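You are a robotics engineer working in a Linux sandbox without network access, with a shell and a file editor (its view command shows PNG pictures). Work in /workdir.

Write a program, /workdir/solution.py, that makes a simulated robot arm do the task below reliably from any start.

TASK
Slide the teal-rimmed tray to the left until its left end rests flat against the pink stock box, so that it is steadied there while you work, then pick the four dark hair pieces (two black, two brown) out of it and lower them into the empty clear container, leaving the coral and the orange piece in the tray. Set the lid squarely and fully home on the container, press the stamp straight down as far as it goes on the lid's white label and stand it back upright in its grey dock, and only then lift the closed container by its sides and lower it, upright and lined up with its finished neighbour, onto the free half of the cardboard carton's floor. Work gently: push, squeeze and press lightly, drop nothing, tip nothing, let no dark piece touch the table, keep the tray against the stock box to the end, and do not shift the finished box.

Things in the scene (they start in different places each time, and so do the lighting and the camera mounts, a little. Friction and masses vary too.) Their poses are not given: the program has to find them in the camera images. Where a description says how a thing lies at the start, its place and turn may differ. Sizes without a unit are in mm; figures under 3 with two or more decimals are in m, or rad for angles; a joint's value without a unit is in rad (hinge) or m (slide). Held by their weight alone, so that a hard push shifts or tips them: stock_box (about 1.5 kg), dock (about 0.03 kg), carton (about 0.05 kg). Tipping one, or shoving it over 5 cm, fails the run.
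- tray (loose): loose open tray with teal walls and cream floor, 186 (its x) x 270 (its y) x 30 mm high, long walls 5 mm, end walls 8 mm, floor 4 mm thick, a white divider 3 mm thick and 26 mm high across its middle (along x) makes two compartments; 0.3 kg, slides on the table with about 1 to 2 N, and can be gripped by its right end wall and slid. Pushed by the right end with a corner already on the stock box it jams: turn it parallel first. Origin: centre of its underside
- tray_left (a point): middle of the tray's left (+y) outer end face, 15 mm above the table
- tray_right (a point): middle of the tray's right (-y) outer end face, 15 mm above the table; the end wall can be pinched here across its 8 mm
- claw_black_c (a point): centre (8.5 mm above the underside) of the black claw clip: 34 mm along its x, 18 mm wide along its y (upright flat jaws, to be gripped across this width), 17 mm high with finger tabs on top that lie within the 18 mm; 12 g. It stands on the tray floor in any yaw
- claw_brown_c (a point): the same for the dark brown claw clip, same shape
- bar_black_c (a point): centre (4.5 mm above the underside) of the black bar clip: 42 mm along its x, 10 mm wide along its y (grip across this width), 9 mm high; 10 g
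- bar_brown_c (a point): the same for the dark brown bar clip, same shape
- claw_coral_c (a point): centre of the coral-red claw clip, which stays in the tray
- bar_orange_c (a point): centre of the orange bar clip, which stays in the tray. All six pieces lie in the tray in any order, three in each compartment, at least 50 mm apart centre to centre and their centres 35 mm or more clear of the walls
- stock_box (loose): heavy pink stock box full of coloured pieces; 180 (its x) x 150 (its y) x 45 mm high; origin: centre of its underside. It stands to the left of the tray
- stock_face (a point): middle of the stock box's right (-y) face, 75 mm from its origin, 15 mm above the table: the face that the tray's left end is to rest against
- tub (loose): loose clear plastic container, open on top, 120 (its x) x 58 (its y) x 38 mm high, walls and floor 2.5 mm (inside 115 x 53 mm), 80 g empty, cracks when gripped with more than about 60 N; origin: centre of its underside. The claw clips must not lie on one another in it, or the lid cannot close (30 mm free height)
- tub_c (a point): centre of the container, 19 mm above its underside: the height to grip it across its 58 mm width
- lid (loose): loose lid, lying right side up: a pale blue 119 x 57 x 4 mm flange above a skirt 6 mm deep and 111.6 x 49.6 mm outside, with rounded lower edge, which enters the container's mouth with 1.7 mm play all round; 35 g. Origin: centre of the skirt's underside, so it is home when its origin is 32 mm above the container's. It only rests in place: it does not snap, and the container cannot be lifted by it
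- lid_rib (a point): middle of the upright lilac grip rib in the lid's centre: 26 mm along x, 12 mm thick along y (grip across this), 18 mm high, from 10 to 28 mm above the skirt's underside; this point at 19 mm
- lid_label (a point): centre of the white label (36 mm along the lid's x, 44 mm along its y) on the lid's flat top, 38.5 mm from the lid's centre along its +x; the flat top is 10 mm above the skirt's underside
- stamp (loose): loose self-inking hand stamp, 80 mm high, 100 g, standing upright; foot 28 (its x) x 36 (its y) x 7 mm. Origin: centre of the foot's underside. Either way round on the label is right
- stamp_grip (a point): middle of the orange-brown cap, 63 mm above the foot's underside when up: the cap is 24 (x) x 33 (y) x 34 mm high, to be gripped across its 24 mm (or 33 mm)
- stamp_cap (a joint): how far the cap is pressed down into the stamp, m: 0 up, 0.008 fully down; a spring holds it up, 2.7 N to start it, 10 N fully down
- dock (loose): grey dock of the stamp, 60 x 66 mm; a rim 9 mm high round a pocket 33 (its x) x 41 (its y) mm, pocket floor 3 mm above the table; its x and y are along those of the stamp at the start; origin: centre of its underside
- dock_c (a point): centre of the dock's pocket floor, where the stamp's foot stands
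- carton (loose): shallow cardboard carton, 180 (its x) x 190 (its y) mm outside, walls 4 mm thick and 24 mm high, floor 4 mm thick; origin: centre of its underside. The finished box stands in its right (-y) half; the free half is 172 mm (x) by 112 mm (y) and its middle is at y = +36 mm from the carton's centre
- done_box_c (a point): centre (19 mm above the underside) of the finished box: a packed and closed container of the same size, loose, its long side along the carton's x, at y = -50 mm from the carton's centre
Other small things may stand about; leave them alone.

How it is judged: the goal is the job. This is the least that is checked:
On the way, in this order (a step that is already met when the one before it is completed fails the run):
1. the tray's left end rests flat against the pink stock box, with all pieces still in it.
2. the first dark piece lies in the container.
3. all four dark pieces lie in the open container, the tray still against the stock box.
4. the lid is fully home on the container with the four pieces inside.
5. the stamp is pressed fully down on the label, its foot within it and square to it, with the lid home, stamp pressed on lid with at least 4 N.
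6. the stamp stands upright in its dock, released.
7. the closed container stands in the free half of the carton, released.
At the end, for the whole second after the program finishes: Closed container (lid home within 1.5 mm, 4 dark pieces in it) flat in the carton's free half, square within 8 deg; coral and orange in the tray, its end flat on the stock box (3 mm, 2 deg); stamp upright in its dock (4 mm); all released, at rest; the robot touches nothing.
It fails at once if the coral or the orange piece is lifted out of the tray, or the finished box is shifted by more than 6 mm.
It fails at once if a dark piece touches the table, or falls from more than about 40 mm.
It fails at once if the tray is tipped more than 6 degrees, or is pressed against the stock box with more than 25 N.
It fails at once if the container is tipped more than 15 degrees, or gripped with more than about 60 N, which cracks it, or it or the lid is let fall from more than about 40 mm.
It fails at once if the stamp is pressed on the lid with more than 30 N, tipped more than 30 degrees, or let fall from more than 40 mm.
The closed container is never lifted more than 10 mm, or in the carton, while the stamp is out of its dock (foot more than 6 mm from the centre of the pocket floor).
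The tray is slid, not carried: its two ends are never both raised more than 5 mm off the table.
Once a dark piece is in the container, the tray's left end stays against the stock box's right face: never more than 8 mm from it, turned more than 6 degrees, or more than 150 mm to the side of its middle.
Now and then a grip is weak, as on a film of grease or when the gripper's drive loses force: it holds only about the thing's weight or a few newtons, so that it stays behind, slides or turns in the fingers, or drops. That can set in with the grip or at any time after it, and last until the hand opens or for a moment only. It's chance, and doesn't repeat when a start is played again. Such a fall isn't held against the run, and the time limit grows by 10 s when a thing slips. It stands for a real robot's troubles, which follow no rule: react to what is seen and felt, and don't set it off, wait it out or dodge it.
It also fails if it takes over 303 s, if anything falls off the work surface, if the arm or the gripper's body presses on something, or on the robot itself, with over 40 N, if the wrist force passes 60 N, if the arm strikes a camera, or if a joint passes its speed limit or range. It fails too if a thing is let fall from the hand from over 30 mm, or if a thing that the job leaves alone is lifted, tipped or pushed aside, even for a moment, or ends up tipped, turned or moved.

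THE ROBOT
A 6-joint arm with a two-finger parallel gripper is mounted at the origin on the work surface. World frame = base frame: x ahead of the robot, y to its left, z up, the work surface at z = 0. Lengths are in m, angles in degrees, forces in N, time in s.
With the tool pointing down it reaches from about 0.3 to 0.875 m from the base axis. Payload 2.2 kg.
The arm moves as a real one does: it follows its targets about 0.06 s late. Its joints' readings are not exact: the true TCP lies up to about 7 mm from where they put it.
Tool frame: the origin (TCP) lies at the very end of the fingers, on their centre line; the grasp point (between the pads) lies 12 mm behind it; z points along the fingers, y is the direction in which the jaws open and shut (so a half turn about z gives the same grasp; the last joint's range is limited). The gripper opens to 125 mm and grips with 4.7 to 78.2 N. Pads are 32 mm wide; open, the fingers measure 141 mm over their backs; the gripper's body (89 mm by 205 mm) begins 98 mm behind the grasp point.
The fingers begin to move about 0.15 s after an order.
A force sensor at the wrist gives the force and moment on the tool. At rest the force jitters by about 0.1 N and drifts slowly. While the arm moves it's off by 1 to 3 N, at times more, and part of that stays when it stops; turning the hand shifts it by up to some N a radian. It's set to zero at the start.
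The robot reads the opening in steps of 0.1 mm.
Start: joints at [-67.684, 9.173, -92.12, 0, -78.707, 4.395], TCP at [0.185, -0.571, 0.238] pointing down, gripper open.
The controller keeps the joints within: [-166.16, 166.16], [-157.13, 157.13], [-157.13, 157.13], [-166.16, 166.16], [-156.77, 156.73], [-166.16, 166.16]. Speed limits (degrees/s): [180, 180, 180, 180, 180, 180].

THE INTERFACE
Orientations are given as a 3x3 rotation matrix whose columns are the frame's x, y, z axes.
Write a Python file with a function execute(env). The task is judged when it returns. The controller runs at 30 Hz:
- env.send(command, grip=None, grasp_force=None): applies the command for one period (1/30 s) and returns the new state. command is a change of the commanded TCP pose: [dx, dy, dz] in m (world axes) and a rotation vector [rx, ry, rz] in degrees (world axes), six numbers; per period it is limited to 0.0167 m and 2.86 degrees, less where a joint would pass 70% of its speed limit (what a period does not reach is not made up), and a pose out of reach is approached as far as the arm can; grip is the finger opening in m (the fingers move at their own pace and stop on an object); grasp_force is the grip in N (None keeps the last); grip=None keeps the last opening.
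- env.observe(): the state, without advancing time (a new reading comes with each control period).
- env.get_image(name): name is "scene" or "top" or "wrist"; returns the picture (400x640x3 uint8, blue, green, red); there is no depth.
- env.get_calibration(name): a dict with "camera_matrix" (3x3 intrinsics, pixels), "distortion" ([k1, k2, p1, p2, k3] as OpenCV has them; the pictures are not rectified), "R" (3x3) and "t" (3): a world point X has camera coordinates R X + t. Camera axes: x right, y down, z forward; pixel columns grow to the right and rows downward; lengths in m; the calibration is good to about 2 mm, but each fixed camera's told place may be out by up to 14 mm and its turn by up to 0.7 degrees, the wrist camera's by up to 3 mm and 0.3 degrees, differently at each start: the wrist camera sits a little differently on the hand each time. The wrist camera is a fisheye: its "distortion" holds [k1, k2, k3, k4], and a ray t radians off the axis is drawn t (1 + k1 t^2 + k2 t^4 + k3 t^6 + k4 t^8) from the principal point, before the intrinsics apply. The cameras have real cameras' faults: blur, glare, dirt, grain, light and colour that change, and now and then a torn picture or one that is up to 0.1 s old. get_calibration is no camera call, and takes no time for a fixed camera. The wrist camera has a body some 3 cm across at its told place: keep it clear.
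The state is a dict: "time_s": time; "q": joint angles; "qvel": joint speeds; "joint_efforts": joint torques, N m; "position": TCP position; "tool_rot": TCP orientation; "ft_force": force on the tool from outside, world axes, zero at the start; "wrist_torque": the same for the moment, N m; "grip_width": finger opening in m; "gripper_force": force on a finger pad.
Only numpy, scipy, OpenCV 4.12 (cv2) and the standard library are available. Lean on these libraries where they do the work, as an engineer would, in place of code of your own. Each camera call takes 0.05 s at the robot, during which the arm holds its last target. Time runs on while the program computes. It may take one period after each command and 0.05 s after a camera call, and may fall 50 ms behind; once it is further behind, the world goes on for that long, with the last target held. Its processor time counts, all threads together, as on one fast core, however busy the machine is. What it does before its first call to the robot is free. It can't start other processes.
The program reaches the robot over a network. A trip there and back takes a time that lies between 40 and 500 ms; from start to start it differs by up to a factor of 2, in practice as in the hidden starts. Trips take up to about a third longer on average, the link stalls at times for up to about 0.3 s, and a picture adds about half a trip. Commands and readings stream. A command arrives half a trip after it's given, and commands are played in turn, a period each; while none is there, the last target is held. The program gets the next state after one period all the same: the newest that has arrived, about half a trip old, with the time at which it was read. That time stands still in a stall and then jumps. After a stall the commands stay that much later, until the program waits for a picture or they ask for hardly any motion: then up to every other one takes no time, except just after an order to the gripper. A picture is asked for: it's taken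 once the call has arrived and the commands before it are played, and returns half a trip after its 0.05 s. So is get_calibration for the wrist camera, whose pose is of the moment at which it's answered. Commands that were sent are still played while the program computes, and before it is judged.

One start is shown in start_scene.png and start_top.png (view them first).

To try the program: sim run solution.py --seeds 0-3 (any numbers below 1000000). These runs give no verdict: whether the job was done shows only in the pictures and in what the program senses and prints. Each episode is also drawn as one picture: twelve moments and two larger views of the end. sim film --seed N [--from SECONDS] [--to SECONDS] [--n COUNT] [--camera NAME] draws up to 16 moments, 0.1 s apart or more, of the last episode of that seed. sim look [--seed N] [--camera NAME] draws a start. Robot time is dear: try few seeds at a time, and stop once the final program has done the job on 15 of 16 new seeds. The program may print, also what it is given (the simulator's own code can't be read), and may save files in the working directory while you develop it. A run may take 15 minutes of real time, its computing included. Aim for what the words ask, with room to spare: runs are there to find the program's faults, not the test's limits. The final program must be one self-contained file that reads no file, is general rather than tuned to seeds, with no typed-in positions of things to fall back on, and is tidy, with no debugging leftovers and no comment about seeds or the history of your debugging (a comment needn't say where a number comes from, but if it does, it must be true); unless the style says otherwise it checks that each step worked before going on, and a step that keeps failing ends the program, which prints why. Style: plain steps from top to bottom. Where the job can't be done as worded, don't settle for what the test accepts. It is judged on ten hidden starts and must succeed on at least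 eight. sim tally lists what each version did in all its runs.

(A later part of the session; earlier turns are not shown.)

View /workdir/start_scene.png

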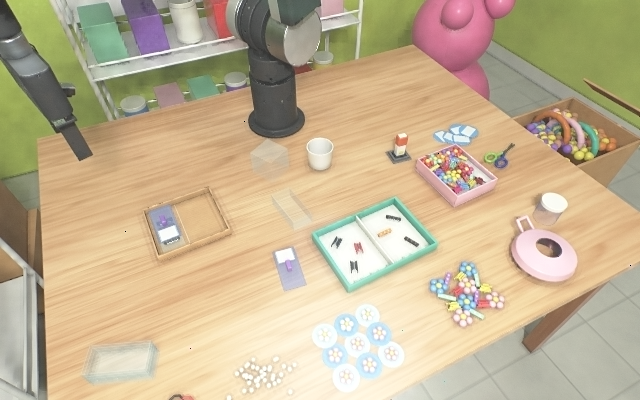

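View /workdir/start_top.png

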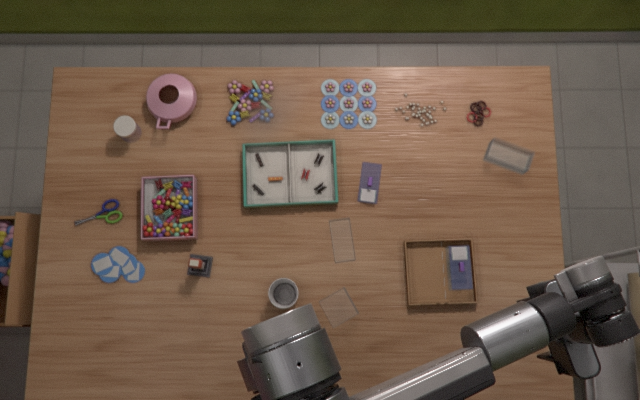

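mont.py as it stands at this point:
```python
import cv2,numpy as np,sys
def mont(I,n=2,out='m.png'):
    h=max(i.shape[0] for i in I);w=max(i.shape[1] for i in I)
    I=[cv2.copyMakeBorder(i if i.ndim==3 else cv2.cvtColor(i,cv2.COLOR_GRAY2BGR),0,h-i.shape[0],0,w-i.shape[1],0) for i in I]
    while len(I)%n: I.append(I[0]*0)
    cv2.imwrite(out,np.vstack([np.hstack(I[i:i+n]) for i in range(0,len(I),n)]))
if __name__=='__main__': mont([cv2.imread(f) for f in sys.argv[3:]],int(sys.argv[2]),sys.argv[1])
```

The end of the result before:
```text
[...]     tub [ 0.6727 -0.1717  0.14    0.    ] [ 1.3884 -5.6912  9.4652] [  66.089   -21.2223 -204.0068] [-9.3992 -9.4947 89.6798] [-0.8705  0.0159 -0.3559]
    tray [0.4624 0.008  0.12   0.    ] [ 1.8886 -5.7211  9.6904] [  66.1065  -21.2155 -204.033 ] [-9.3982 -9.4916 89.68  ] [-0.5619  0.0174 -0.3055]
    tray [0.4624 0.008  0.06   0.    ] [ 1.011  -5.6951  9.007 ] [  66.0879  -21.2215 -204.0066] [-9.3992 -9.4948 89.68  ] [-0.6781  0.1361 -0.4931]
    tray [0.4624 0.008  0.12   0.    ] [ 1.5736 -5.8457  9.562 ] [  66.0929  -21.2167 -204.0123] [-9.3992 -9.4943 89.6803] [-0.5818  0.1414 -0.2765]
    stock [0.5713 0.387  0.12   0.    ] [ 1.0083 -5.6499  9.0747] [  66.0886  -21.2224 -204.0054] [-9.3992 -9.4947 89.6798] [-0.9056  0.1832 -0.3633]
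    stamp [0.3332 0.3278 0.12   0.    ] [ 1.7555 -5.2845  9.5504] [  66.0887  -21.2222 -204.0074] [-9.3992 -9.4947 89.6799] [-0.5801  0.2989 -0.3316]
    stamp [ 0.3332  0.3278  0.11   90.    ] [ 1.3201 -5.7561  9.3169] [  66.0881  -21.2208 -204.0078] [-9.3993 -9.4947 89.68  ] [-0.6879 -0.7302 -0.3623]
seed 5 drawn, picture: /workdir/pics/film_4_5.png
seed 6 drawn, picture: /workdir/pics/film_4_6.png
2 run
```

```bash
cd /workdir; cat > v.py <<'E'
import pickle,sys
from mont import *
np.set_printoptions(precision=2,suppress=True,linewidth=200)
for s in (0,5,6):
    D=pickle.load(open(f'd/p1_{s}.pkl','rb'))
    mont([cv2.resize(w[1][50:290,160:500],None,fx=1.8,fy=1.8,interpolation=cv2.INTER_CUBIC) for i,w in enumerate(D['w']) if i not in(9,13)],3,f'm{s}.png')
    F=np.array([l[1]['ft_force'] for l in D['log']]);T=np.array([l[1]['time_s'] for l in D['log']]);i=np.linalg.norm(F,axis=1).argmax();print(T[i-12:i+3],F[i]); print((np.diff(T)==0).sum())
D=pickle.load(open(f'd/p1_0.pkl','rb'))
C=np.cumsum([l[0][:3] for l in D['log']],0)+[.1848,-.571,.2385];P=np.array([l[1]['position'] for l in D['log']])
print(np.c_[C,P][-150:-100]*1e3)
E
python3 v.py
```

View /workdir/m0.png

View /workdir/m5.png

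View /workdir/m6.png

```text
[42.82 42.86 42.88 42.91 42.96 43.   43.03 43.07 43.1  43.12 43.16 43.2  43.23 43.27 43.28] [-6.15  0.83 21.62]
25
[ 9.62  9.65  9.68  9.72  9.75  9.77  9.8   9.85  9.88  9.92  9.95  9.98 10.02 10.04 10.07] [-6.41 -1.24  0.98]
13
[12.12 12.17 12.21 12.22 12.22 12.22 12.22 12.22 12.41 12.42 12.45 12.5  12.53 12.57 12.6 ] [-12.93  -1.92  -0.35]
24
[[421.47  54.2   25.14 421.49  54.44  27.32]
 [421.47  54.2   24.84 421.43  54.44  26.81]
 [421.47  54.2   24.54 421.39  54.48  26.43]
 [421.47  54.2   24.24 421.37  54.5   26.16]
 [421.47  54.2   23.94 421.3   54.48  25.84]
 [421.47  54.2   23.64 421.27  54.46  25.57]
 [421.47  54.2   23.34 421.35  54.5   25.23]
 [421.47  54.2   23.04 421.4   54.5   24.93]
 [421.47  54.2   22.74 421.4   54.49  24.77]
 [421.47  54.2   22.44 421.37  54.49  24.44]
 [421.47  54.2   22.14 421.33  54.49  24.11]
 [421.47  54.2   21.84 421.3   54.47  23.7 ]
 [421.47  54.2   21.54 421.3   54.47  23.39]
 [421.47  54.2   21.24 421.3   54.48  23.01]
 [421.47  54.2   20.94 421.3   54.47  22.71]
 [421.47  54.2   20.64 421.31  54.47  22.4 ]
 [421.47  54.2   20.34 421.31  54.48  22.1 ]
 [421.47  54.2   20.04 421.31  54.48  21.8 ]
 [421.47  54.2   19.74 421.31  54.48  21.5 ]
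 [421.47  54.2   19.44 421.31  54.47  21.2 ]
 [421.47  54.2   19.14 421.31  54.48  20.97]
 [421.47  54.2   18.84 421.31  54.48  20.6 ]
 [421.47  54.2   18.54 421.31  54.47  20.3 ]
 [421.47  54.2   18.24 421.31  54.47  20.  ]
 [421.47  54.2   17.94 421.31  54.48  19.77]
 [421.47  54.2   17.64 421.31  54.47  19.47]
 [421.47  54.2   17.34 421.31  54.48  19.25]
 [421.47  54.2   17.04 421.32  54.47  18.8 ]
 [421.47  54.2   16.74 421.31  54.47  18.57]
 [421.47  54.2   16.44 421.32  54.47  18.2 ]
 [421.47  54.2   16.14 421.32  54.47  17.97]
 [421.47  54.2   15.84 421.32  54.47  17.6 ]
 [421.47  54.2   15.54 421.32  54.47  17.3 ]
 [421.47  54.2   15.24 421.32  54.47  17.07]
 [421.47  54.2   14.94 421.32  54.47  16.7 ]
 [421.47  54.2   14.64 421.32  54.47  16.4 ]
 [421.47  54.2   14.34 421.32  54.47  16.1 ]
 [421.47  54.2   14.04 421.32  54.47  15.8 ]
 [421.47  54.2   13.74 421.32  54.47  15.5 ]
 [421.47  54.2   13.44 421.32  54.47  15.2 ]
 [421.47  54.2   13.14 421.32  54.47  14.9 ]
 [421.47  54.2   12.84 421.32  54.47  14.67]
 [421.47  54.2   12.54 421.32  54.47  14.37]
 [421.47  54.2   12.24 421.32  54.46  14.08]
 [421.47  54.2   11.94 421.33  54.39  13.78]
 [421.47  54.2   11.64 421.34  54.34  13.4 ]
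 [421.47  54.2   11.34 421.33  54.33  13.1 ]
 [421.47  54.2   11.04 421.33  54.32  12.87]
 [421.47  54.2   10.74 421.34  54.3   12.5 ]
 [421.47  54.2   10.44 421.34  54.3   12.27]]
```

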